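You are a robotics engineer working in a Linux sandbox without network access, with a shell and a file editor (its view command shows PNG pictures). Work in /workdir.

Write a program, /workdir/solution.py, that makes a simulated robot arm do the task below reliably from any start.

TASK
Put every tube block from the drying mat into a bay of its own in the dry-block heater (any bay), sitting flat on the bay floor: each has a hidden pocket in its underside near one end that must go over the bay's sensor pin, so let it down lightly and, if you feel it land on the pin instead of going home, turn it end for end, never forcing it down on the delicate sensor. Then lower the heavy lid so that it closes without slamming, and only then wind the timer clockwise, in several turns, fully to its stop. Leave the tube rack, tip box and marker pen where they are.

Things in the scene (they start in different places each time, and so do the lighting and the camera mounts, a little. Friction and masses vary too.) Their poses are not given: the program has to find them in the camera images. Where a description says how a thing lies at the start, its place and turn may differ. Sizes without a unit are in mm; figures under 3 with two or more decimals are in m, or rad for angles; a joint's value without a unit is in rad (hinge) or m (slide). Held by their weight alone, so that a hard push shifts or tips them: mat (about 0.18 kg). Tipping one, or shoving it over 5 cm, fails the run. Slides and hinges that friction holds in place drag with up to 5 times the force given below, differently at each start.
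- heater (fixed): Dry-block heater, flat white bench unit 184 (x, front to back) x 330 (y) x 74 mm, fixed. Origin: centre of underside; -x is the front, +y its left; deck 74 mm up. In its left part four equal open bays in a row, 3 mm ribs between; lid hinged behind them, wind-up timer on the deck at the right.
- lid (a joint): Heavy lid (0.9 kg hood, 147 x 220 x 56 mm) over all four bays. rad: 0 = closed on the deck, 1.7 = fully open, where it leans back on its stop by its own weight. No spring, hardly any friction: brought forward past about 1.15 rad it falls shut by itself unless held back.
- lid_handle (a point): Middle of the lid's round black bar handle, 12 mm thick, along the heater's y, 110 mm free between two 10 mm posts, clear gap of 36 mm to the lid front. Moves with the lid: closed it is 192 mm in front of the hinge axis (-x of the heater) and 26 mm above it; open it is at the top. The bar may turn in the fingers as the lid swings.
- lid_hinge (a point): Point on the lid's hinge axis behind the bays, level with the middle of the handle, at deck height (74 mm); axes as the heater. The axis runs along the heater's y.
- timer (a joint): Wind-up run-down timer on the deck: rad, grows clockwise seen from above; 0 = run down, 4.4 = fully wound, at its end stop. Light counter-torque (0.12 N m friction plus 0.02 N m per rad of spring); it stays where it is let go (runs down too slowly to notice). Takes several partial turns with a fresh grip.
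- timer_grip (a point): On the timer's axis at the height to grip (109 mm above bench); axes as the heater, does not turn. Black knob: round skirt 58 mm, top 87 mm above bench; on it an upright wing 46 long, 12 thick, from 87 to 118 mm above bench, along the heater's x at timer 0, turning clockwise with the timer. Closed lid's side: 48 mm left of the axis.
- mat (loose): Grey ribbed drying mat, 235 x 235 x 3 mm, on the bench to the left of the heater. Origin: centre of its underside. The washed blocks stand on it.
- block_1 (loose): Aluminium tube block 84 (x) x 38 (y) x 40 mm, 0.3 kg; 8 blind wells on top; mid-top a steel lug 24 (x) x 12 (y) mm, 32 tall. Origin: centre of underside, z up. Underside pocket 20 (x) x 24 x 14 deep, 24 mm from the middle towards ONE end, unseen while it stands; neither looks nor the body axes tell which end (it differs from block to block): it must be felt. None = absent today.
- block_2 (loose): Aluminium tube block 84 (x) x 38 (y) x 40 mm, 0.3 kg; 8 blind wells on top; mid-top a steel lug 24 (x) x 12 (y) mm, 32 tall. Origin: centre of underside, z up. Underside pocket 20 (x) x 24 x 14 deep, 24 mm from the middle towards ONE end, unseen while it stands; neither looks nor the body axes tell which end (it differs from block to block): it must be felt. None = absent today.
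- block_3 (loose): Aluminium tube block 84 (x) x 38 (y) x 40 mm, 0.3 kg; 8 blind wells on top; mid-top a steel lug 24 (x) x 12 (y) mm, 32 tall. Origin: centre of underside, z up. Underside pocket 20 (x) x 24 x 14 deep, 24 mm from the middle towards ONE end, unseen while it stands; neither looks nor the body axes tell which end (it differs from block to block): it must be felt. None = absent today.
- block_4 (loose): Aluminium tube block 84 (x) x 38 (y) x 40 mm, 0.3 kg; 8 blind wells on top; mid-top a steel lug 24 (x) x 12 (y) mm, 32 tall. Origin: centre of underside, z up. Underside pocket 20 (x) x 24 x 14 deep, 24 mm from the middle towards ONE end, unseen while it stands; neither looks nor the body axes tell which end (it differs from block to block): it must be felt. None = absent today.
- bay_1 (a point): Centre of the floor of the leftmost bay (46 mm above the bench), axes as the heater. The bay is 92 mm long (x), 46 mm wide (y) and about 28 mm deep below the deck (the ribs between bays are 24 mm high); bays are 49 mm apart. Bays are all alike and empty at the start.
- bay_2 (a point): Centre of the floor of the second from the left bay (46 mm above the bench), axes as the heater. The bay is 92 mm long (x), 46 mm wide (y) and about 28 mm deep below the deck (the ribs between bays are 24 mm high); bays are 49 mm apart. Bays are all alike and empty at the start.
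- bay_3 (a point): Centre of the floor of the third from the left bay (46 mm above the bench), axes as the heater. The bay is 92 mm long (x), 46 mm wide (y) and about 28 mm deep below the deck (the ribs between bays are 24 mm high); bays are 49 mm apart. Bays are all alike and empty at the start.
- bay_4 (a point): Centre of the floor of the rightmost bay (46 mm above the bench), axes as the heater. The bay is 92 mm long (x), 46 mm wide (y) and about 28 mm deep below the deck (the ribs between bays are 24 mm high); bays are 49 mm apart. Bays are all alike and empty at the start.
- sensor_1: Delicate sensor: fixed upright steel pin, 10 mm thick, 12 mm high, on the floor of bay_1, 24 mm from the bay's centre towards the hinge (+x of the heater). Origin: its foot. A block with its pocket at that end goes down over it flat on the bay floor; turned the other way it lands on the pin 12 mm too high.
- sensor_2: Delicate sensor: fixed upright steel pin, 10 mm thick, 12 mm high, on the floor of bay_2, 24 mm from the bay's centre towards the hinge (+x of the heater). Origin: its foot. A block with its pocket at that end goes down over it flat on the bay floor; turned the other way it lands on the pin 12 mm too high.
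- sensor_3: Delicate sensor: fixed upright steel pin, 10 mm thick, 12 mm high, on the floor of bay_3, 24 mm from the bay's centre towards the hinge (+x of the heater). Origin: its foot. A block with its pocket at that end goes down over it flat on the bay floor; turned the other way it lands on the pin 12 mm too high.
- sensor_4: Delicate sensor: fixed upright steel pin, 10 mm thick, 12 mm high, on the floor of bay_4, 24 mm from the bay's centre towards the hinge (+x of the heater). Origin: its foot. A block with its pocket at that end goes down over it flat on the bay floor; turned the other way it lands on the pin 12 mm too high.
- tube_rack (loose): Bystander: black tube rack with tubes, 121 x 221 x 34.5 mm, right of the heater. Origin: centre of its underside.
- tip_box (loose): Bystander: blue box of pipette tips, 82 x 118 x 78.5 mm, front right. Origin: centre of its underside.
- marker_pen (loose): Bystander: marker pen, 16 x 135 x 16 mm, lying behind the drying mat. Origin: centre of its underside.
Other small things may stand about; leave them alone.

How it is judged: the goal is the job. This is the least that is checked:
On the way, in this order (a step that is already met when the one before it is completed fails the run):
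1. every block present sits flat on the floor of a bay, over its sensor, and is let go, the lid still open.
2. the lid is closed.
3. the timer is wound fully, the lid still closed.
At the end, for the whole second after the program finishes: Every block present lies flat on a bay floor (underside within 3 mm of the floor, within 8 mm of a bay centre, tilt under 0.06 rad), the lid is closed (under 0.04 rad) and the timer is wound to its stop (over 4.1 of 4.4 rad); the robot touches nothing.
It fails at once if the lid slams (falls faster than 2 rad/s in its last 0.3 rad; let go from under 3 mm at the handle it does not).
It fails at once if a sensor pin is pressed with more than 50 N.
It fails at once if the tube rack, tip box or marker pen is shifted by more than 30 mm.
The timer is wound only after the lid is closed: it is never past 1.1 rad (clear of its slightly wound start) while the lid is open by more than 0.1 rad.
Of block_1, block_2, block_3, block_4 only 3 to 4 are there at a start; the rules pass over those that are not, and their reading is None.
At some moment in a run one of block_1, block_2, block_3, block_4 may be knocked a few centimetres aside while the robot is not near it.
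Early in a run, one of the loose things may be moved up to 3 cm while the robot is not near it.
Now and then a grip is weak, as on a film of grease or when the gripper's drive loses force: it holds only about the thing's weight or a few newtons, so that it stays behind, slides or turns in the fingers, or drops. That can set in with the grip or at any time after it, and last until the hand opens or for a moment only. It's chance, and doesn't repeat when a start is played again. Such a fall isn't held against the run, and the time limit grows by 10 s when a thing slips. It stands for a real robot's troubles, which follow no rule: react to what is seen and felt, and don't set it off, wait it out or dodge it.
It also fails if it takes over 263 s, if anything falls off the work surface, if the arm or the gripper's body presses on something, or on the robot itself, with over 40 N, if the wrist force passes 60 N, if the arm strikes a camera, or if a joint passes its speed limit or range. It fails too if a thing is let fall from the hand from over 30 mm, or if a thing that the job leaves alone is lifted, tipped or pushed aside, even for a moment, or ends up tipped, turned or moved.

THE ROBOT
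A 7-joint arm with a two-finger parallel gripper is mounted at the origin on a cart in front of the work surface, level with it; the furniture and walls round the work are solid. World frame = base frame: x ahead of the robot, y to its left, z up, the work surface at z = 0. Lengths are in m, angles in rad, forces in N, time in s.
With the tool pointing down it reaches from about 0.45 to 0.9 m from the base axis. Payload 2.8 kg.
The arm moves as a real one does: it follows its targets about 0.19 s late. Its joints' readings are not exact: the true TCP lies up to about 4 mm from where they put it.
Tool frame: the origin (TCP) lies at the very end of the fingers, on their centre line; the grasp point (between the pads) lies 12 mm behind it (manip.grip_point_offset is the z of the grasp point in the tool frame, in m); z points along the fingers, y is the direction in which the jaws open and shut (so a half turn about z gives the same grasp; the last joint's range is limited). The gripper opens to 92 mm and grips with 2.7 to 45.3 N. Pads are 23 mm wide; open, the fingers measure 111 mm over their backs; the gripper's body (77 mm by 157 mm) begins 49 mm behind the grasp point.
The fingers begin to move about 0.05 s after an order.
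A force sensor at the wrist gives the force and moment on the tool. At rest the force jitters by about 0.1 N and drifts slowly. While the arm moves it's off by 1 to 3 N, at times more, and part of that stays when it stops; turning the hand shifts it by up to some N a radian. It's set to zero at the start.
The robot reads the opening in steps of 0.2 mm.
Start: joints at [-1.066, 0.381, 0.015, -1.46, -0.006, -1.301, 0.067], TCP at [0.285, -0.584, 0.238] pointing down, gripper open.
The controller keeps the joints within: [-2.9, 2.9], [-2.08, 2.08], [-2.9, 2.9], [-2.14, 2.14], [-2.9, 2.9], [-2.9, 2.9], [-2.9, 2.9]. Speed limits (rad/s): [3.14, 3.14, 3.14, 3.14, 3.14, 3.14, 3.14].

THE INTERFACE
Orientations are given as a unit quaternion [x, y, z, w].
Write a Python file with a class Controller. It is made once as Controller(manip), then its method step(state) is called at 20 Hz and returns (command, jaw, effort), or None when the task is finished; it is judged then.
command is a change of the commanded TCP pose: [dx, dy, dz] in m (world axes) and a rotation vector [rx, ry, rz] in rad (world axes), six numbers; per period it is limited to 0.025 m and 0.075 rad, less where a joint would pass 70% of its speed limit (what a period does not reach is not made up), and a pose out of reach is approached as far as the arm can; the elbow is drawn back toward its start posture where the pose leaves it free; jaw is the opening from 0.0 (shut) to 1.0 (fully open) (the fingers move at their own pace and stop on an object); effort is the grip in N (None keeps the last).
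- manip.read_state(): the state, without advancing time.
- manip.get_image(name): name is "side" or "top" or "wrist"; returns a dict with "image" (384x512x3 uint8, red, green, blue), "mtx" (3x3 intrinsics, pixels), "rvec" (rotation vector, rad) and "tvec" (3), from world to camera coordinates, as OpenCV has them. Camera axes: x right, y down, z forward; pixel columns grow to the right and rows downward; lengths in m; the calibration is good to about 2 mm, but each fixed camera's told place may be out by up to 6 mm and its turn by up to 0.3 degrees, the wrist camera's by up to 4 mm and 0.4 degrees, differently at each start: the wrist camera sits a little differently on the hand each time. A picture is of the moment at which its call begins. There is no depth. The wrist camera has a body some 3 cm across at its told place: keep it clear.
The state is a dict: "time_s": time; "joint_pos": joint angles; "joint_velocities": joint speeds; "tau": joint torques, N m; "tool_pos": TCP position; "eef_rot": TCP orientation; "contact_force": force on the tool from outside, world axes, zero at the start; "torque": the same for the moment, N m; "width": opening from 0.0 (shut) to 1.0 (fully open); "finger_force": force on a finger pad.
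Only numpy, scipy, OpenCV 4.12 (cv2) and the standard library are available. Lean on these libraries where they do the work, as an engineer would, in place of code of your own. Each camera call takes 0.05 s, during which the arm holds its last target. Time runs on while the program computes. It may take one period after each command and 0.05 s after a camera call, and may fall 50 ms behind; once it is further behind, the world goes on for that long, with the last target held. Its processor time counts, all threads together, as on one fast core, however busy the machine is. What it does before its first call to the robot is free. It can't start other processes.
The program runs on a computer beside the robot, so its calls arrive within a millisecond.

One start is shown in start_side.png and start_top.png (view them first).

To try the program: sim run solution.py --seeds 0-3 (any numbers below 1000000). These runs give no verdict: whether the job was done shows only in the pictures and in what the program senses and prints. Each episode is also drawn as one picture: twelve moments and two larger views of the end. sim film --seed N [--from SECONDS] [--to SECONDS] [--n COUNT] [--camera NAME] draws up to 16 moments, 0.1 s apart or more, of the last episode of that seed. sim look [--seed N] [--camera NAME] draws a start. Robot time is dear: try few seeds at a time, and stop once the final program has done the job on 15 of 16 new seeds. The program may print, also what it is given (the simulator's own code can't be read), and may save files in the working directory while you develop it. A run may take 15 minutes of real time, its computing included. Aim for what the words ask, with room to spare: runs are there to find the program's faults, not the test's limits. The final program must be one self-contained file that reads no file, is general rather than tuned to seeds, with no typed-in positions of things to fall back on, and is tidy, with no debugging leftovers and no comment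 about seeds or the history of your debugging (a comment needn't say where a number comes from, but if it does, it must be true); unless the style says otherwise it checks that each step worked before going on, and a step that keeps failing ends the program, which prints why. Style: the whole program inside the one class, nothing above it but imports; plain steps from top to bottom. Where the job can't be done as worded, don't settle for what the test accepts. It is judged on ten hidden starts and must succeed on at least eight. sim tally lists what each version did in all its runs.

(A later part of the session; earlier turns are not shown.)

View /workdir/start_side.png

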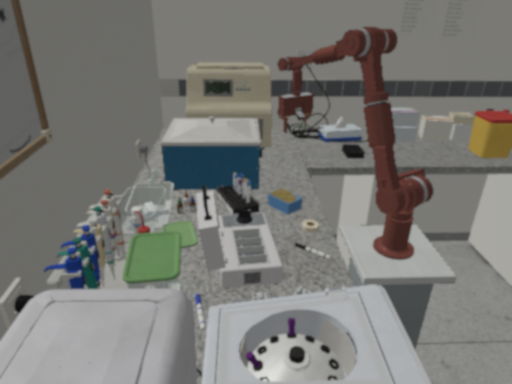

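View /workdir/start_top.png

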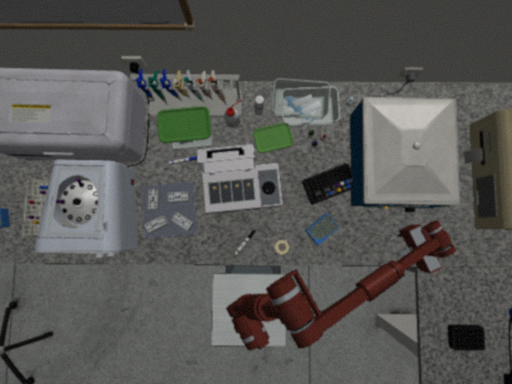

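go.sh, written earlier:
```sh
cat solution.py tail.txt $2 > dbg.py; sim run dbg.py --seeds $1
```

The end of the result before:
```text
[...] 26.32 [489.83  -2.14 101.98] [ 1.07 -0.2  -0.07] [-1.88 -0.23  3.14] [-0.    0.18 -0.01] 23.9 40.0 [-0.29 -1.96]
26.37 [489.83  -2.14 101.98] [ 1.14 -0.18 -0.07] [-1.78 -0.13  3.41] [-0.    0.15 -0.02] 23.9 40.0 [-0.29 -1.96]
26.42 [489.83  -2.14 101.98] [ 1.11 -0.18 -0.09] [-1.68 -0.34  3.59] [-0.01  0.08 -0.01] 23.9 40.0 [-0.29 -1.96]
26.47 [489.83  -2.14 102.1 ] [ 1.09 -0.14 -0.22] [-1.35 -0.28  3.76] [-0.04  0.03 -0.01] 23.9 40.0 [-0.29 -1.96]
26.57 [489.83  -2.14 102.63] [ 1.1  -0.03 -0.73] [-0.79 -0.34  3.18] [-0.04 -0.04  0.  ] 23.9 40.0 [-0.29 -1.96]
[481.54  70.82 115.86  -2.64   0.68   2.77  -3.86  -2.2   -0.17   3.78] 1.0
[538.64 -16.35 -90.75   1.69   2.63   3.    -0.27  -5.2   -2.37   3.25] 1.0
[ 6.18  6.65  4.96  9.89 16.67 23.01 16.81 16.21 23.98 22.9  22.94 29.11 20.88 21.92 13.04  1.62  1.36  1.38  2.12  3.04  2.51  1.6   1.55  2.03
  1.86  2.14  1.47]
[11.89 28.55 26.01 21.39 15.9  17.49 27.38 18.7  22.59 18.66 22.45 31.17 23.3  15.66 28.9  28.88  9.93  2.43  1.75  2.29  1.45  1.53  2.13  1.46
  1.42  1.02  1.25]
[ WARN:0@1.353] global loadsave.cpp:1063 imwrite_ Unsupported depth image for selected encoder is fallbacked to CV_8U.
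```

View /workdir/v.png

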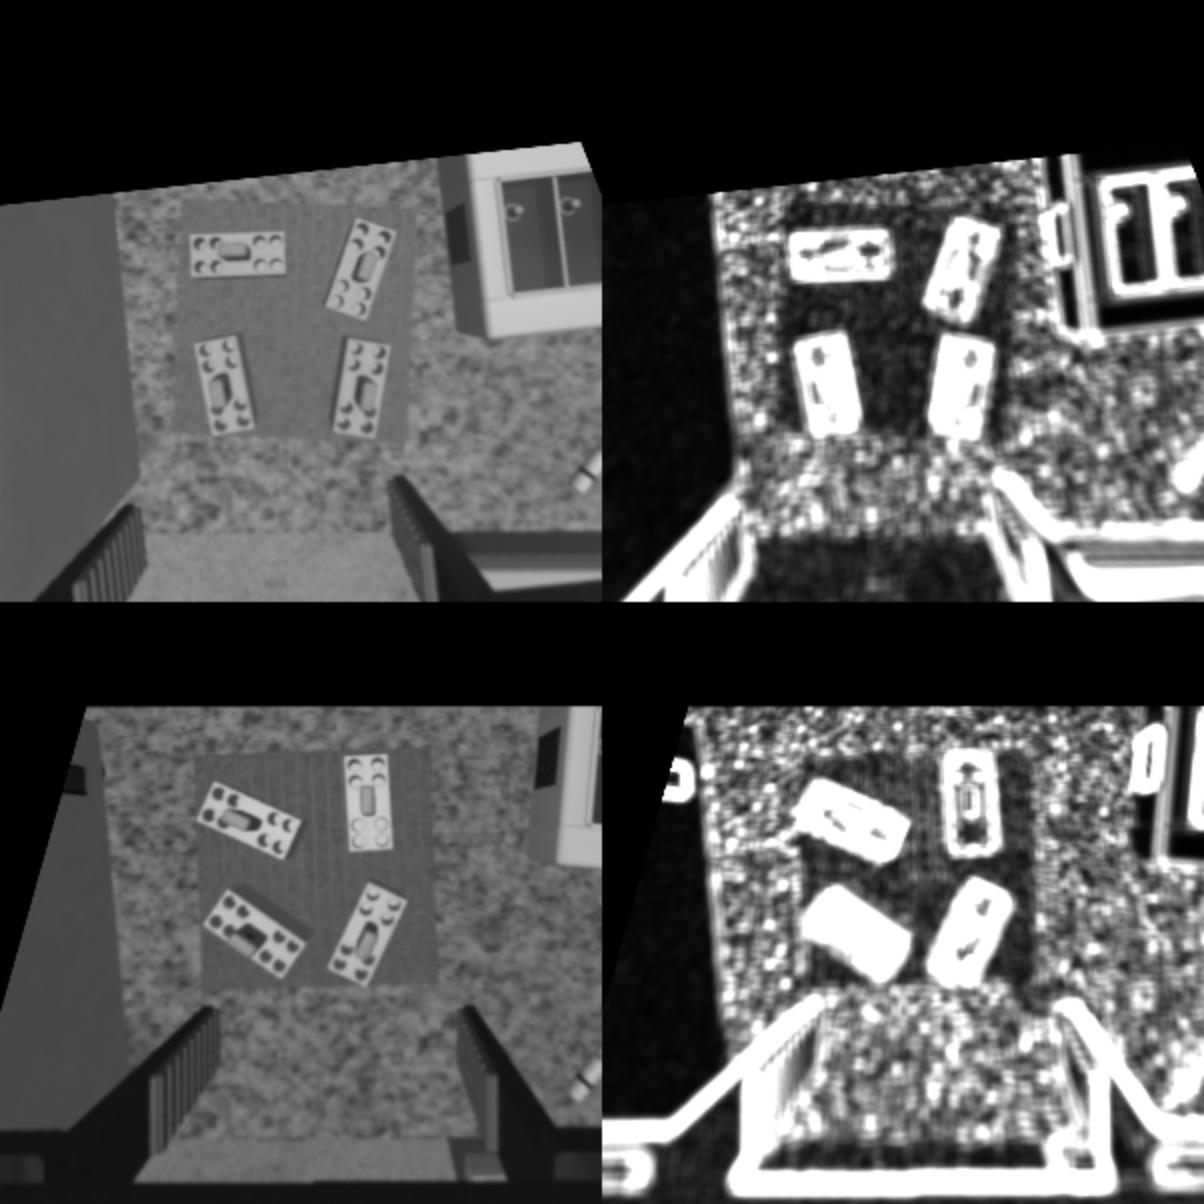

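```bash
cd /workdir; cat > solution.py <<'E'
import cv2
import numpy as np
from scipy.ndimage import gaussian_filter1d
from scipy.optimize import least_squares
from scipy.spatial.transform import Rotation


class Controller:
    """Loads the tube blocks into the heater, closes its lid and winds its timer.

    The job is `run`, a generator that yields one command per period. Poses are 4x4
    matrices. The heater's frame lies on the bench under the middle of the row of bays;
    a block's frame lies in the middle of its top face, at the foot of the lug.
    """

    # The heater, in its own frame. Bays are listed from right to left.
    BAYS_Y = (-0.0735, -0.0245, 0.0245, 0.0735)
    FLOOR_Z, RIB_Z, DECK_Z = 0.046, 0.070, 0.074
    HINGE_X, LID_OPEN = 0.086, 1.7
    TIMER_XY, WING_TOP_Z, TIMER_STOP = (-0.002, -0.160), 0.118, 4.4

    # A block, and the height of its top face on the mat and in a bay.
    BLOCK_HEIGHT, LUG_HEIGHT = 0.040, 0.032
    ON_MAT_Z, SEATED_Z = 0.003 + BLOCK_HEIGHT, FLOOR_Z + BLOCK_HEIGHT

    # The robot.
    PERIOD = 0.05
    FULL_OPENING = 0.092
    TIP_GAP = 0.005  # between the fingertips and the top of a held block
    TRAVEL_Z = 0.16  # the empty fingers clear even a block that stands on the deck
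    HAND_RADIUS = 0.105  # swept by the gripper's body and the camera in a turn
    HAND_CORNERS = ((-0.039, -0.079), (-0.039, 0.079), (0.039, -0.079), (0.039, 0.079),
                    (0.097, -0.002), (0.097, 0.034))

    def __init__(self, manip):
        self.manip = manip
        self.state = None
        self.pos = None  # commanded TCP position
        self.angles = None  # commanded yaw, and lean about the world's x and y
        self.opening, self.effort = self.FULL_OPENING, 20.0
        self.camera_error = np.zeros(6)  # shift and turn of the wrist camera on the hand
        self.heater = None
        self.room_y = None  # the hand stays to the right of this
        self.held = None  # pose of the held block in the tool frame
        self.filled = set()  # bays in which a block was seen to sit flat
        self.job = self.run()

    def step(self, state):
        self.state = state
        try:
            return next(self.job), self.opening / self.FULL_OPENING, self.effort
        except StopIteration:
            return None
        except RuntimeError as reason:
            self.say(f"stopped: {reason}")
            return None

    def say(self, text):
        print(f"{self.state['time_s']:5.1f} s  {text}")

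    def run(self):
        self.pos = np.array(self.state["tool_pos"])
        self.angles = np.array([self.yaw_of(self.tool()), 0.0, 0.0])
        yield from self.locate_heater()
        yield from self.load_blocks()
        yield from self.close_lid()
        yield from self.wind_timer()
        self.say("finished")

    # ---- Step 1: find the heater, and calibrate the wrist camera on its bays ----

    def locate_heater(self):
        x, y, yaw = self.spot_heater()
        self.heater = self.frame(x, y, 0, yaw)
        heading = np.arctan2(self.pos[1], self.pos[0]) + 0.35
        drawn_in = [0.47 * np.cos(heading), 0.47 * np.sin(heading), 0.27]
        yield from self.move(drawn_in, yaw - 1.3, speed=0.4, settle=False)
        shots = []
        for side in (-1, 0, 1):
            yield from self.move(self.on_heater(-0.04, -0.02 * side, 0.20),
                                 yaw + side * np.pi / 2, speed=0.4)
            shots.append(self.look())
        self.calibrate(shots)

    def spot_heater(self):
        """Rough place and yaw: the white deck with its bays and knob, in the top view."""
        x, y = self.grid(0.24, 0.004)
        pattern = np.where((abs(x - 0.01) < 0.092) & (abs(y + 0.045) < 0.165), 1.0, 0.4)
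        pattern[(abs(x) < 0.046) & (abs(y) < 0.0965)] = 0.2
        pattern[(abs(x) < 0.076) & (abs(y + 0.162) < 0.041)] = 0.5
        pattern[np.hypot(x - self.TIMER_XY[0], y - self.TIMER_XY[1]) < 0.029] = 0.0
        mask = (x > -0.1) & (x < 0.08) & (abs(y + 0.04) < 0.175)
        for _ in range(3):
            score, *found = self.match(self.picture("top"), (0.55, 0.0, self.DECK_Z), 0.56, 0.004,
                                       pattern, mask, np.arange(-0.6, 0.61, 0.04), 1)[0]
            if score > 0.6:
                return found
        raise RuntimeError("the heater is not to be seen in the top view")

    def calibrate(self, shots):
        """Fit the heater's pose and the camera's mounting error to the rims of the bays."""
        x, y = self.grid(0.12, 0.002)
        in_bay = (abs(x) < 0.046) & (abs(y[..., None] - self.BAYS_Y).min(axis=2) < 0.023)
        _, *guess = self.match(shots[1], self.on_heater(0, 0, self.DECK_Z), 0.17, 0.002, ~in_bay,
                               (abs(x) < 0.06) & (abs(y) < 0.11),
                               self.yaw_of(self.heater) + np.arange(-0.08, 0.081, 0.01), 1)[0]
        rims = np.vstack([self.rectangle(0.046, 0.023) + [0, y, self.RIB_Z] for y in self.BAYS_Y])
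        rims[(abs(rims[..., 0]) > 0.0459) | (abs(rims[..., 1]) > 0.096), 2] = self.DECK_Z

        def pixels(p, shot):
            return self.project(self.corrected(shot, p[3:]),
                                self.apply(self.frame(p[0], p[1], 0, p[2]), rims))

        found, quality = self.fit_edges(shots, pixels, guess + [0] * 6,
                                        [0.02, 0.02, 0.1] + [0.003] * 3 + [0.004] * 3, (10, 5, 3, 2))
        if quality < 0.6:
            raise RuntimeError("the bays do not fit what the wrist camera sees")
        self.heater, self.camera_error = self.frame(found[0], found[1], 0, found[2]), found[3:]
        self.say(f"heater at {found[:3].round(3)}, {quality:.0%} of its rims fit")

    # ---- Step 2: put the blocks into the bays ----

    def load_blocks(self):
        shot, blocks = yield from self.survey_mat()
        if not blocks:
            raise RuntimeError("there are no blocks to be seen on the mat")
        middle = np.mean([block[:3, 3] for block in blocks], axis=0)
        self.room_y = self.end_of_bench(shot, middle) - 0.01
        total = 3
        for _ in range(12):
            total = min(max(total, len(self.filled) + len(blocks)), len(self.BAYS_Y))
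            if not blocks:
                raise RuntimeError("a block is missing, or no longer stands with its lug up")
            seated = yield from self.load(blocks[0], middle)
            blocks = [] if seated else (yield from self.survey_heater())
            if len(self.filled) >= total and not blocks:
                return
            if not blocks:
                _, blocks = yield from self.survey_mat()
        raise RuntimeError("the blocks keep failing to go into the bays")

    def survey_mat(self):
        """Look left of the heater. Returns the picture and the blocks, nearest the heater first."""
        self.opening = self.FULL_OPENING
        for x, y in ((-0.10, 0.27), (-0.04, 0.24), (-0.15, 0.20)):
            yield from self.move(self.on_heater(x, y, 0.25), self.yaw_of(self.heater), speed=0.35)
            shot = self.look()
            blocks = self.find_blocks(shot, self.on_heater(x + 0.02, y + 0.02, self.ON_MAT_Z), 0.28, 6)
            if blocks:
                break
        return shot, sorted(blocks, key=lambda block: block[1, 3])

    def survey_heater(self):
        """Note which bays are filled. Returns the blocks that lie on the heater unseated."""
        self.opening = self.FULL_OPENING
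        shots = []
        for y in (0.05, -0.05):
            yield from self.move(self.on_heater(-0.045, y, 0.20), self.yaw_of(self.heater))
            shots.append(self.look())
        blocks = self.find_tilted_blocks(shots, self.on_heater(0, 0.01, 0.098), 0.18)
        self.filled |= {self.bay_of(block) for block in blocks} - {None}
        return [block for block in blocks if self.bay_of(block) is None]

    def load(self, block, middle):
        """One try at one block. Returns whether it now sits in a bay."""
        block = yield from self.hover(block)
        if block is None:
            self.say("the block is no longer where it was seen")
            return False
        yaw, lean, square = self.plan_grasp(block)
        if (yield from self.grasp(block, yaw, lean)):
            if not square:
                yield from self.draw_out(middle)
            elif (yield from self.insert()):
                return True
        yield from self.let_go()
        return False

    def plan_grasp(self, block):
        """Yaw and lean of the hand, and whether the jaws then close squarely on the lug's ends.

        Held by the ends, a block can be turned end for end within the last joint's range.
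        Where the hand has no room for that, it takes the lug at any angle, to draw the block out.
        """
        x, y, z = block[:3, 3]
        heading = np.arctan2(y, x)
        if np.hypot(x, y) < 0.412:
            return heading, self.lean_to_reach(block[:3, 3], 0.43), False
        lean = self.lean_of(block[:3, 2])
        if np.linalg.norm(lean) < 0.08:
            lean = np.zeros(2)
        elif z > self.DECK_Z:
            lean[1] = min(lean[1], 0.05)  # keeps the hand off the open lid
        lowest = heading - 2.5 if z < self.DECK_Z else -np.pi / 2
        for yaw in lowest + (self.yaw_of(block) + np.pi / 2 - lowest) % np.pi + np.array([0, np.pi]):
            left = y + np.max(np.dot(self.HAND_CORNERS, [np.sin(yaw), -np.cos(yaw)]))
            if left < self.room_y and yaw < heading + 2.5:
                return yaw, lean, True
        return -np.pi / 2, np.zeros(2), False

    def hover(self, block):
        """Go over the block and measure it from close by, following it if it was moved."""
        for _ in range(3):
            x, y, z = block[:3, 3]
            yaw, lean, _ = self.plan_grasp(block)
            if y > self.room_y - self.HAND_RADIUS:
                yield from self.make_room()
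                yield from self.move([x, self.room_y - self.HAND_RADIUS, z + 0.1], yaw, settle=False)
            back = self.attitude([yaw, *lean]).apply([0, 0, -0.085])
            yield from self.move(block[:3, 3] + back, yaw, lean)
            shot = self.look()
            seen, quality = self.fit_block([shot], block, 0.01)
            if quality > 0.55:
                return seen
            moved = self.find_blocks(shot, (x, y, self.ON_MAT_Z), 0.14, 2)
            if not moved:
                break
            block = moved[0]
            yield from self.make_room()
        yield from self.make_room()
        return None

    def grasp(self, block, yaw, lean):
        """Take the block by its lug. Returns whether the lug is between the fingers."""
        up = self.attitude([yaw, *lean]).apply([0, 0, -1])
        self.opening = 0.048
        yield from self.move(block[:3, 3] + (self.LUG_HEIGHT + 0.014) * up, yaw, lean, speed=0.15)
        if not (yield from self.move(block[:3, 3] + self.TIP_GAP * up, speed=0.05, guard=7)):
            self.say("the fingers met something on their way to the lug")
            return False
        width = yield from self.grip(0.0, 42)
        self.held = np.linalg.inv(self.tool()) @ block
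        return 0.009 < width < 0.03

    def draw_out(self, middle):
        """Shift a block that is hard to get at towards the middle of the mat."""
        self.say("drawing a block out to where the hand has room")
        way = (middle - self.pos) * [1, 1, 0]
        yield from self.move(self.pos + [0, 0, 0.01], speed=0.05, settle=False)
        yield from self.move(self.pos + 0.06 * way / np.linalg.norm(way), speed=0.05, guard=4)
        yield from self.lower(self.pos[2] - 0.02)

    def insert(self):
        """Carry the held block to the farthest empty bay and feel it home. Returns whether it sits."""
        bay = min(set(range(len(self.BAYS_Y))) - self.filled)
        y = self.BAYS_Y[bay]
        lugs_in_way = any(other > bay for other in self.filled)
        obstacle_z = self.SEATED_Z + self.LUG_HEIGHT if lugs_in_way else self.DECK_Z
        carry_z = obstacle_z + 0.014 + self.BLOCK_HEIGHT
        side = np.sign(self.angles[0] - self.yaw_of(self.heater))
        if not (yield from self.lift(carry_z)):
            return False
        for _ in range(4):
            if not (yield from self.carry(0, y, carry_z, side)):
                return False
            yield from self.move(*self.hand_for(0, y, self.DECK_Z + 0.006 + self.BLOCK_HEIGHT, side), speed=0.1)
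            yield from self.lower(self.pos[2] - 0.046)
            if not self.check_hold():
                return False
            height = (self.tool() @ self.held)[2, 3] - self.SEATED_Z
            self.say(f"landed {height * 1000:.1f} mm above the floor of bay {4 - bay}")
            if height < 0.005:
                yield from self.let_go()
                return self.check_seated(bay)
            if not (yield from self.lift(carry_z)):
                return False
            if height < 0.018:  # on the pin, not on the rim: turn it, clear of its neighbour
                for side in (side, -side):
                    if not (yield from self.carry(-0.012, y + 0.025, carry_z, side)):
                        return False
        raise RuntimeError(f"the block goes into bay {4 - bay} neither way round")

    def lift(self, z):
        """Raise the held block's top to z. Returns whether it came along."""
        rise = max(z - (self.tool() @ self.held)[2, 3], 0.015) + 0.04 * np.linalg.norm(self.angles[1:])
        yield from self.move(self.pos + [0, 0, rise], speed=0.12)
        yield from self.make_room()
        return self.check_hold()

    def carry(self, x, y, z, side):
        """Bring the held block to a place over the heater. Returns whether it got there."""
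        pos, yaw, lean = self.hand_for(x, y, z, side)
        if pos[2] > self.pos[2] + 0.004:
            yield from self.move([*self.pos[:2], pos[2]], speed=0.1)
        arrived = yield from self.move(pos, yaw, lean, speed=0.2, guard=14)
        return self.check_hold() and arrived

    def hand_for(self, x, y, z, side):
        """Position, yaw and lean of the hand that hold the block level and in line with the bays.

        The camera is on the heater's left for side = 1 and on its right for side = -1.
        """
        yaw = self.yaw_of(self.heater) + side * np.pi / 2
        hands = [self.heater @ self.frame(x, y, z, turn) @ np.linalg.inv(self.held) for turn in (0, np.pi)]
        hand = max(hands, key=lambda pose: np.cos(self.yaw_of(pose) - yaw))
        lean = self.lean_of(-hand[:3, 2])
        return hand[:3, 3], self.yaw_of(hand), lean * (np.linalg.norm(lean) > 0.05)

    def check_hold(self):
        """Whether the block is still in the fingers; measures anew how it lies there."""
        if self.width() > 0.009:
            shot = self.look()
            for slid in (0.0, 0.008, 0.016):
                for swung in (0.0, -0.25, 0.25):
                    guess = self.tool() @ self.held @ self.frame(0, 0, -slid, 0, swung)
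                    block, quality = self.fit_block([shot], guess, 0.05)
                    if quality > 0.55:
                        self.held = np.linalg.inv(self.tool()) @ block
                        return True
        self.say("the block has slipped")
        return False

    def check_seated(self, bay):
        home = self.heater @ self.frame(0, self.BAYS_Y[bay], self.SEATED_Z)
        block, quality = self.fit_block([self.look()], home, 0.05)
        if quality < 0.5 or self.bay_of(block) != bay:
            return False
        self.filled.add(bay)
        self.say(f"bay {4 - bay} is filled, {((block - home)[:3, 3] * 1000).round(1)} mm off")
        return True

    def bay_of(self, block):
        """The bay in which the block sits flat, or None."""
        x, y, z = (np.linalg.inv(self.heater) @ block)[:3, 3]
        for bay, middle in enumerate(self.BAYS_Y):
            if np.hypot(x, y - middle) < 0.007 and z < self.SEATED_Z + 0.004 and block[2, 2] > np.cos(0.1):
                return bay
        return None

    def let_go(self):
        """Open the fingers, having set down whatever they hold, and rise clear."""
        if self.opening == 0 and self.width() > 0.009 and not self.resting:
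            yield from self.lower(self.ON_MAT_Z - 0.005)
        yield from self.grip(0.05, 20)
        yield from self.move([*self.pos[:2], max(self.pos[2] + 0.03, self.TRAVEL_Z)], speed=0.15)
        yield from self.make_room()

    def make_room(self):
        """Back away from what stands left of the mat, far enough for the hand to turn."""
        y = self.room_y - self.HAND_RADIUS
        if self.pos[1] > y:
            yield from self.move([self.pos[0], y, self.pos[2]], speed=0.15)

    # ---- Step 3: close the lid ----

    def close_lid(self):
        heater_yaw = self.yaw_of(self.heater)
        yaw = heater_yaw + np.copysign(np.pi / 2, self.angles[0] - heater_yaw)
        bar = self.handle(self.LID_OPEN)
        for _ in range(3):
            self.opening = 0.045
            yield from self.move(self.on_heater(-0.02, 0, bar[2] + 0.03), yaw, settle=False)
            yield from self.move(bar + [0, 0, 0.025], speed=0.25)
            if (yield from self.move(bar - [0, 0, 0.014], speed=0.05, guard=7)):
                if (yield from self.grip(0.0, 35)) > 0.008:
                    yield from self.swing_lid()
            yield from self.grip(0.034, 20)
            yield from self.move(self.pos + [0, 0, 0.09], speed=0.12)
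            if self.lid_is_closed():
                self.say("the lid is closed")
                return
        raise RuntimeError("the lid does not close")

    def handle(self, angle):
        """The middle of the lid's bar at a lid angle."""
        cos, sin = np.cos(angle), np.sin(angle)
        return self.on_heater(self.HINGE_X - 0.192 * cos + 0.026 * sin, 0,
                              self.DECK_Z + 0.192 * sin + 0.026 * cos)

    def swing_lid(self):
        """Lead the bar round the hinge, ever slower, until the deck is felt to carry the lid."""
        rest = yield from self.wait(4)
        hinge = self.on_heater(self.HINGE_X, 0, self.DECK_Z)
        angle, rate, given = self.LID_OPEN, 0.0, np.zeros(3)
        bar_to_tcp = self.attitude(self.angles).inv().apply(self.pos - self.handle(angle))
        while angle > -0.06 and self.width() > 0.004:
            force = self.state["contact_force"] - rest
            spoke = (self.handle(angle) - hinge) / np.hypot(0.192, 0.026)
            resistance = force @ np.cross(self.heater[:3, 1], spoke)
            if resistance > (3 if angle < 0.1 else 20):
                break
            for axis in (spoke, self.heater[:3, 1]):  # give way where the hinge does not
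                given += 2e-5 * axis * (force @ axis - np.clip(force @ axis, -8, 8))
            rate = min(rate + 0.03, 0.4, 0.05 + 1.2 * max(angle - 0.03, 0))
            angle -= rate * self.PERIOD
            lean = [0, min(self.lean_to_reach(self.handle(angle), 0.415)[1], 0.16), 0]
            angles = [self.angles[0], *(self.heater[:2, :3] @ lean)]
            yield self.command(self.handle(angle) + given + self.attitude(angles).apply(bar_to_tcp), angles)
        yield from self.wait(4)

    def lid_is_closed(self):
        """Whether the black bar is seen all along where it lies on the closed lid."""
        shot = self.look()
        lines = [[self.handle(0) + self.heater[:3, :3] @ [x, y, 0] for y in np.linspace(-0.04, 0.04, 21)]
                 for x in (-0.013, -0.003, 0.003, 0.013)]
        grey = np.median(self.sample(shot["grey"], self.project(shot, np.array(lines))), axis=1)
        return max(grey[1:3]) < 0.6 * min(grey[::3])

    # ---- Step 4: wind the timer ----

    def wind_timer(self):
        above = self.on_heater(*self.TIMER_XY, self.TRAVEL_Z)
        self.opening = 0.036
        yield from self.move(above, self.yaw_of(self.heater) - 0.4)
        angle = self.read_timer()
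        for _ in range(8):
            stroke = 1.5 if angle < 2.7 else self.TIMER_STOP + 0.2 - angle
            lowest = np.arctan2(above[1], above[0]) - 2.6 + stroke
            yaw = lowest + (self.yaw_of(self.heater) - angle - lowest) % np.pi
            at_stop = False
            yield from self.move([*above[:2], self.WING_TOP_Z + 0.015], yaw)
            if (yield from self.move([*above[:2], self.WING_TOP_Z - 0.021], speed=0.06, guard=7)):
                at_stop = yield from self.turn_knob(angle, stroke)
            yield from self.grip(0.036, 20)
            yield from self.move(above, speed=0.15)
            angle = self.read_timer()
            if at_stop and angle > self.TIMER_STOP - 0.12:
                return
        raise RuntimeError("the timer does not reach its stop")

    def turn_knob(self, angle, stroke):
        """Grip the wing and turn it clockwise. Returns whether the end stop was felt."""
        rest = yield from self.wait(3)
        idle = self.state["torque"][2]
        yield from self.grip(0.0, 45)
        end, rate, drag = angle + stroke, 0.0, 0.0
        while angle < end:
            torque = self.state["torque"][2] - idle
            if angle < self.TIMER_STOP - 0.1:
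                drag += 0.3 * (torque - drag)
            if torque > 1.1 or (angle > self.TIMER_STOP - 0.1 and torque > drag + 0.25):
                break
            rate = min(rate + 0.12, 0.9, 0.15 + 2.5 * max(min(end, self.TIMER_STOP - 0.1) - angle, 0))
            angle += rate * self.PERIOD
            force = self.state["contact_force"] - rest
            give = (force - np.clip(force, -6, 6)) * [2e-5, 2e-5, 0]
            yield self.command(self.pos + give, self.angles - [rate * self.PERIOD, 0, 0])
        yield from self.wait(4)
        return angle < end

    def read_timer(self):
        """The timer's angle, from the white mark on top of its black wing."""
        angles = np.arange(-0.6, 2 * np.pi - 0.6, 0.01)
        mark = np.linspace(0.013, 0.02, 8)[:, None] + 1j * np.array([-0.004, 0, 0.004])
        spots = complex(*self.TIMER_XY) - np.exp(-1j * angles)[:, None, None] * mark
        points = np.stack([spots.real, spots.imag, np.full(spots.shape, self.WING_TOP_Z)], axis=-1)
        for _ in range(3):
            shot = self.look()
            grey = self.sample(shot["grey"], self.project(shot, self.apply(self.heater, points))).mean(axis=1)
            score = gaussian_filter1d(grey[:, 1] - 1.5 * grey[:, ::2].max(axis=1), 4)
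            if score.max() > 10:
                self.say(f"the timer reads {angles[score.argmax()]:.2f} rad")
                return angles[score.argmax()]
        raise RuntimeError("the timer's mark is not to be seen")

    # ---- Motion ----

    def command(self, pos, angles):
        """The command that takes the hand's target to a new pose."""
        turn = self.attitude(angles) * self.attitude(self.angles).inv()
        change = np.r_[pos - self.pos, turn.as_rotvec()]
        self.pos, self.angles = np.array(pos), np.array(angles)
        return change

    def move(self, pos, yaw=None, lean=(0, 0), speed=0.3, guard=25, settle=True):
        """Go smoothly along a line. Returns False if the force changed by `guard` and stopped it."""
        start, first = self.pos, self.angles
        last = first if yaw is None else np.r_[yaw, lean]
        cruise = max(np.linalg.norm(pos - start) / speed, np.linalg.norm(last - first) / 1.35)
        profile = np.convolve(np.ones(int(cruise / self.PERIOD) + 1), np.hanning(10)[1:-1]).cumsum()
        rest = self.state["contact_force"]
        for share in np.r_[profile / profile[-1], np.ones(6 if settle else 0)]:
            yield self.command(start + share * (pos - start), first + share * (last - first))
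            if np.linalg.norm(self.state["contact_force"] - rest) > guard:
                yield self.command(self.state["tool_pos"], self.angles)
                yield from self.wait(5)
                return False
        for _ in range(6 if settle else 0):  # make up for what a joint's limit held back
            turn = self.attitude(self.angles) * Rotation.from_quat(self.state["eef_rot"]).inv()
            shift = self.pos - self.state["tool_pos"]
            if np.linalg.norm(shift) < 0.0018 and turn.magnitude() < 0.012:
                break
            if np.abs(self.state["joint_velocities"][[1, 3, 5]]).max() < 0.03:
                yield 0.7 * np.r_[shift, turn.as_rotvec()]
                yield from self.wait(4)
            yield from self.wait(2)
        return True

    def lower(self, z):
        """Let the held block down slowly until something carries it, at most to TCP height z."""
        rest = yield from self.wait(3)
        while self.pos[2] > z and self.state["contact_force"][2] - rest[2] < 4:
            yield self.command(self.pos - [0, 0, 0.016 * self.PERIOD], self.angles)
        yield self.command(np.r_[self.pos[:2], self.state["tool_pos"][2]], self.angles)
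        yield from self.wait(5)
        self.rest_pos = self.pos

    @property
    def resting(self):
        return getattr(self, "rest_pos", None) is self.pos

    def wait(self, periods):
        """Hold still. Returns the mean force."""
        forces = []
        for _ in range(periods):
            yield np.zeros(6)
            forces.append(self.state["contact_force"])
        return np.mean(forces, axis=0)

    def grip(self, opening, effort):
        """Move the fingers until they stand still. Returns their opening."""
        self.opening, self.effort = opening, effort
        yield from self.wait(4)
        for _ in range(15):
            before = self.width()
            yield from self.wait(2)
            if abs(self.width() - before) < 0.0005:
                break
        return self.width()

    def width(self):
        return self.state["width"] * self.FULL_OPENING

    # ---- Vision ----

    def picture(self, camera):
        shot = self.manip.get_image(camera)
        return dict(shot, grey=shot["image"].mean(axis=2, dtype=np.float32))

    def look(self):
        """A wrist picture with its corrected pose and a mask of what the gripper leaves clear."""
        shot = self.corrected(self.picture("wrist"), self.camera_error)
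        clear = np.ones(shot["grey"].shape, np.float32)
        for side in (-1, 1):
            finger = [(x, side * (self.width() / 2 + y), z) for x in (-0.014, 0.014)
                      for y, z in ((-0.002, 0.002), (0.008, 0.002), (-0.002, -0.06), (0.02, -0.06))]
            corners = self.project(shot, self.apply(self.tool(), finger))
            cv2.fillConvexPoly(clear, cv2.convexHull(corners.astype(np.int32)), 0.0)
        clear[305:] = 0.0
        return dict(shot, clear=clear)

    def end_of_bench(self, shot, middle):
        """The y at which the speckled bench left of the mat meets a plain housing, or leaves the view."""
        grey = np.log(shot["grey"] + 5)
        speckle = cv2.blur(abs(cv2.GaussianBlur(grey, (0, 0), 1.2) - cv2.GaussianBlur(grey, (0, 0), 2.5)), (7, 7))
        x, y = np.meshgrid(middle[0] + np.arange(-0.09, 0.09, 0.002),
                           middle[1] + np.arange(0, 0.35, 0.002), indexing="ij")
        plan = self.sample(speckle, self.project(shot, np.stack([x, y, 0 * x], axis=-1)))
        return np.percentile(np.where(plan > 0.009, y, y.min()).max(axis=1), 20) - 0.006

    def spot_blocks(self, shot, centre, half, count):
        """Rough poses of what looks most like a block's bright top with its eight wells."""
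        x, y = self.grid(0.054, 0.0015)
        wells = np.hypot(abs(abs(x) - 0.027) - 0.007, abs(y) - 0.0105) < 0.0057
        pattern = ((abs(x) < 0.042) & (abs(y) < 0.019)) - 0.7 * wells
        mask = (abs(x) < 0.047) & (abs(y) < 0.024) & ~((abs(x) < 0.015) & (abs(y) < 0.012))
        spots = self.match(shot, centre, half, 0.0015, pattern, mask, np.arange(36) * np.pi / 36, count)
        return [self.frame(x, y, centre[2], yaw) for _, x, y, yaw in spots]

    def find_blocks(self, shot, centre, half, count):
        """The blocks that stand upright within `half` of `centre`, with their tops at its height."""
        fits = [self.fit_block([shot], guess, 0.001) for guess in self.spot_blocks(shot, centre, half, count)]
        return self.distinct(fits)

    def find_tilted_blocks(self, shots, centre, half):
        """As find_blocks, from two views, for blocks that may lie higher, lower or askew."""
        fits = []
        for shot in shots:
            for guess in self.spot_blocks(shot, centre, half, len(self.filled) + 2):
                for tilt in ((0, 0), (0.4, 0), (-0.4, 0), (0, 0.3), (0, -0.3)):
                    block, _ = self.fit_block([shot], guess @ self.frame(0, 0, 0, 0, *tilt), 0.2)
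                    fits.append(self.fit_block(shots, block, 0.2))
                    if fits[-1][1] > 0.65:
                        break
        return self.distinct(fits)

    @staticmethod
    def distinct(fits):
        """Of the good fits, the best one at each place."""
        blocks = []
        for block, quality in sorted(fits, key=lambda fit: -fit[1]):
            if quality > 0.5 and all(np.linalg.norm((block - other)[:2, 3]) > 0.03 for other in blocks):
                blocks.append(block)
        return blocks

    def fit_block(self, shots, guess, tilt):
        """Fit a block's pose to the edges of its top and wells; `tilt` is how far it may be tipped."""
        rim = 0.0057 * np.exp(1j * (np.arange(10)[:, None] * np.pi / 5 + [-0.05, 0.05]))
        rim = np.stack([rim.real, rim.imag, 0 * rim.real], axis=-1)
        wells = [rim + [x, y, 0] for x in (-0.034, -0.02, 0.02, 0.034) for y in (-0.0105, 0.0105)]
        outline = np.vstack([self.rectangle(0.042, 0.019)[:, ::-1]] + wells)

        def pixels(p, shot):
            return self.project(shot, self.apply(guess @ self.frame(*p), outline))

        found, quality = self.fit_edges(shots, pixels, np.zeros(6), [0.01, 0.01, 0.007, 0.2, tilt, tilt], (5, 3, 2))
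        return guess @ self.frame(*found), quality

    def match(self, shot, centre, half, cell, pattern, mask, yaws, count):
        """Correlate a turned pattern with the picture laid on a level plane: best (score, x, y, yaw)."""
        x, y = self.grid(half, cell)
        plan = self.sample(shot["grey"], self.project(shot, np.stack([x, y, 0 * x], axis=-1) + centre))
        size = len(pattern)
        scores = []
        for yaw in yaws:
            turn = cv2.getRotationMatrix2D((size // 2, size // 2), np.degrees(yaw), 1)
            shape, weight = (cv2.warpAffine(np.float32(a), turn, (size, size)) for a in (pattern, mask))
            weight /= weight.sum()
            shape -= (shape * weight).sum()
            product, mean, square = (cv2.matchTemplate(a, b, cv2.TM_CCORR) for a, b in
                                     ((plan, shape * weight), (plan, weight), (plan ** 2, weight)))
            scores.append(product / np.sqrt((np.maximum(square - mean ** 2, 0) + 9) * (shape ** 2 * weight).sum()))
        best, which = np.max(scores, axis=0), np.argmax(scores, axis=0)
        found = []
        for _ in range(count):
            _, score, _, (j, i) = cv2.minMaxLoc(best)
            spot = i + size // 2, j + size // 2
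            found.append((score, centre[0] + x[spot], centre[1] + y[spot], yaws[which[i, j]]))
            cv2.circle(best, (j, i), int(0.035 / cell), -1.0, -1)
        return found

    def fit_edges(self, shots, pixels, guess, spread, reaches):
        """Fit parameters so that short model segments, dark on their left, lie on image edges.

        `pixels(parameters, shot)` gives the segments' ends, `spread` how far each parameter may be
        from `guess`, and `reaches` how many pixels to search in each round. Returns the parameters
        and the share of the visible segments that fit.
        """
        params = guess = np.array(guess, float)
        for reach in reaches:
            edges = [self.find_edges(shot, pixels(params, shot), reach) for shot in shots]

            def misfit(p):
                return np.concatenate([((pixels(p, shot).mean(axis=1) - seen) * normal).sum(axis=1)[good]
                                       for shot, (seen, normal, good, _) in zip(shots, edges)])

            weight = 1 / np.hypot(1, misfit(params) / (0.25 * reach))
            params = least_squares(lambda p: np.r_[weight * misfit(p), (p - guess) / spread],
                                   params, x_scale=spread, max_nfev=4).x
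        return params, (abs(misfit(params)) < 0.8).sum() / max(sum(edge[-1] for edge in edges), 40)

    def find_edges(self, shot, ends, reach):
        """The steepest rise across each segment: places, normals, which were found, how many are in view."""
        normal = (ends[:, 1] - ends[:, 0])[:, ::-1] * [-1, 1]
        normal /= np.linalg.norm(normal, axis=1, keepdims=True) + 1e-9
        offsets = np.arange(-reach - 2, reach + 2.01, 0.125)
        rays = ends.mean(axis=1)[:, None] + offsets[:, None] * normal[:, None]
        slope = 8 * gaussian_filter1d(self.sample(shot["grey"], rays), 5, order=1)[:, 16:-16]
        peak = slope.argmax(axis=1)
        visible = self.sample(shot["clear"], rays).min(axis=1) > 0.5
        good = visible & (slope.max(axis=1) > 3) & (peak > 0) & (peak < slope.shape[1] - 1)
        bloom = 0.3 * normal  # blur makes the bright side look larger
        return rays[np.arange(len(rays)), peak + 16] + bloom, normal, good, visible.sum()

    @staticmethod
    def corrected(shot, error):
        turn = Rotation.from_rotvec(error[3:])
        return dict(shot, rvec=(turn * Rotation.from_rotvec(shot["rvec"])).as_rotvec(),
                    tvec=turn.apply(shot["tvec"]) + error[:3])

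    @staticmethod
    def project(shot, points):
        rays = (points @ cv2.Rodrigues(shot["rvec"])[0].T + shot["tvec"]) @ shot["mtx"].T
        return rays[..., :2] / np.maximum(rays[..., 2:], 1e-3)

    @staticmethod
    def sample(image, pixels):
        table = np.float32(pixels).reshape(len(pixels), -1, 2)
        return cv2.remap(image, table, None, cv2.INTER_LINEAR).reshape(pixels.shape[:-1])

    # ---- Geometry ----

    def on_heater(self, x, y, z):
        return self.apply(self.heater, [x, y, z])

    def tool(self):
        pose = self.frame(*self.state["tool_pos"])
        pose[:3, :3] = Rotation.from_quat(self.state["eef_rot"]).as_matrix()
        return pose

    @staticmethod
    def frame(x, y, z, yaw=0.0, roll=0.0, pitch=0.0):
        pose = np.eye(4)
        pose[:3, :3] = Rotation.from_euler("zxy", [yaw, roll, pitch]).as_matrix()
        pose[:3, 3] = x, y, z
        return pose

    @staticmethod
    def apply(pose, points):
        return np.asarray(points) @ pose[:3, :3].T + pose[:3, 3]

    @staticmethod
    def yaw_of(pose):
        return np.arctan2(pose[1, 0], pose[0, 0])

    @staticmethod
    def attitude(angles):
        """The hand's orientation: pointing down, turned by a yaw, then leant about x and y."""
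        return Rotation.from_rotvec([angles[1], angles[2], 0]) * Rotation.from_euler("xz", [np.pi, angles[0]])

    @staticmethod
    def lean_of(up):
        """The lean that tips the vertical onto the direction `up`."""
        return Rotation.align_vectors([up], [[0, 0, 1]])[0].as_rotvec()[:2]

    @staticmethod
    def lean_to_reach(pos, radius):
        """The lean that keeps the wrist, 0.3 m behind the TCP, `radius` away from the base axis."""
        distance = np.hypot(pos[0], pos[1])
        return np.array([-pos[1], pos[0]]) / distance * max(radius - distance, 0) / 0.3

    @staticmethod
    def grid(half, cell):
        line = np.arange(-round(half / cell), round(half / cell) + 1) * cell
        return np.meshgrid(line, line, indexing="ij")

    @staticmethod
    def rectangle(a, b):
        """Short segments that run anticlockwise round a rectangle with half sides a and b."""
        corners = np.array([(a, -b, 0), (a, b, 0), (-a, b, 0), (-a, -b, 0), (a, -b, 0)])
        sides = [np.linspace(p, q, round(np.linalg.norm(q - p) / 0.003))[1:-1]
                 for p, q in zip(corners, corners[1:])]
        return np.vstack([np.stack([side[:-1], side[1:]], axis=1) for side in sides])
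E
sed -i 's/%400==0/%200==0/' tail.txt
cat >> tail.txt <<'E'
    def end_of_bench(self,*a):
        r=super().end_of_bench(*a); print('   wall %.3f'%r, a[1].round(3)); return r
    def swing_lid(self):
        yield from super().swing_lid()
        self.say('   lid %s q %s w %.4f'%(((self.state['tool_pos']-self.handle(0))*1000).round(1),self.state['joint_pos'].round(2),self.width()))
    def check_hold(self):
        old=self.held; r=super().check_hold(); d=np.linalg.inv(old)@self.held
        if np.linalg.norm(d[:3,3])>.0015 or d[2,2]<np.cos(.04): self.say('   held %s %s'%((self.held[:3,3]*1000).round(1),self.held[:3,2].round(2)))
        return r
E
bash go.sh 1-2
```

```text
seed 1: stopped at 81.03 s: the arm or the gripper's body pressed on something with over 40 N (gripper body/arm wrist3 on centrifuge_c2) (81.03 s, 0.92 s of it while the program computed)
  peaks (forces smoothed over 0.04 s; joint_speed as a share of its limit): {'wrist_N': 41.2, 'joint_speed': 0.63}
  printed:
    TAG 34934
      6.9 s  heater at [0.482 0.071 0.116], 100% of its rims fit
       wall 0.505 [0.399 0.335 0.042]
     20.9 s  landed 10.9 mm above the floor of bay 4
     30.6 s  landed -0.6 mm above the floor of bay 4
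     32.2 s  bay 4 is filled, [ 0.5 -1.9 -1.7] mm off
     45.8 s  landed 11.1 mm above the floor of bay 3
     55.9 s  landed -0.2 mm above the floor of bay 3
     57.5 s  bay 3 is filled, [ 0.  -0.3 -1.3] mm off
     72.8 s  landed -0.3 mm above the floor of bay 2
     74.4 s  bay 2 is filled, [-0.1  0.5 -1.1] mm off
seed 2: ran (135.07 s, 0.87 s of it while the program computed)
  peaks (forces smoothed over 0.04 s; joint_speed as a share of its limit): {'wrist_N': 18.4, 'joint_speed': 0.62}
  printed:
    TAG 23265
      7.1 s  heater at [ 0.467 -0.018 -0.076], 100% of its rims fit
       wall 0.513 [0.393 0.307 0.043]
     20.6 s  landed 12.0 mm above the floor of bay 4
     25.5 s     held [-0.1 -0.1  4.3] [-0.05 -0.02 -1.  ]
     29.8 s  landed 1.2 mm above the floor of bay 4
     31.4 s  bay 4 is filled, [-0.3 -2.1 -1. ] mm off
     44.1 s  landed 12.0 mm above the floor of bay 3
     53.9 s  landed 0.1 mm above the floor of bay 3
     55.5 s  bay 3 is filled, [ 1.4  0.2 -0.1] mm off
     69.1 s  landed 0.2 mm above the floor of bay 2
     70.7 s  bay 2 is filled, [1.4 0.1 0.1] mm off
     83.8 s  landed 12.0 mm above the floor of bay 1
     88.7 s     held [-0.1 -0.1  4.1] [-0.04 -0.01 -1.  ]
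     93.8 s  landed 1.1 mm above the floor of bay 1
     95.4 s  bay 1 is filled, [-0.2 -1.1 -1.2] mm off
    106.5 s     lid [ -3.9   0.3 -18. ] q [ 0.59  0.2  -0.55 -2.13  0.15 -1.01 -1.55] w 0.0115
    108.3 s  the lid is closed
    110.5 s  the timer reads 0.21 rad
    117.0 s  the timer reads 1.68 rad
    125.8 s  the timer reads 3.00 rad
    133.7 s  the timer reads 4.34 rad
    133.7 s  finished
seed 1 drawn, picture: /workdir/pics/film_12_1.png
seed 2 drawn, picture: /workdir/pics/film_12_2.png
2 run
```

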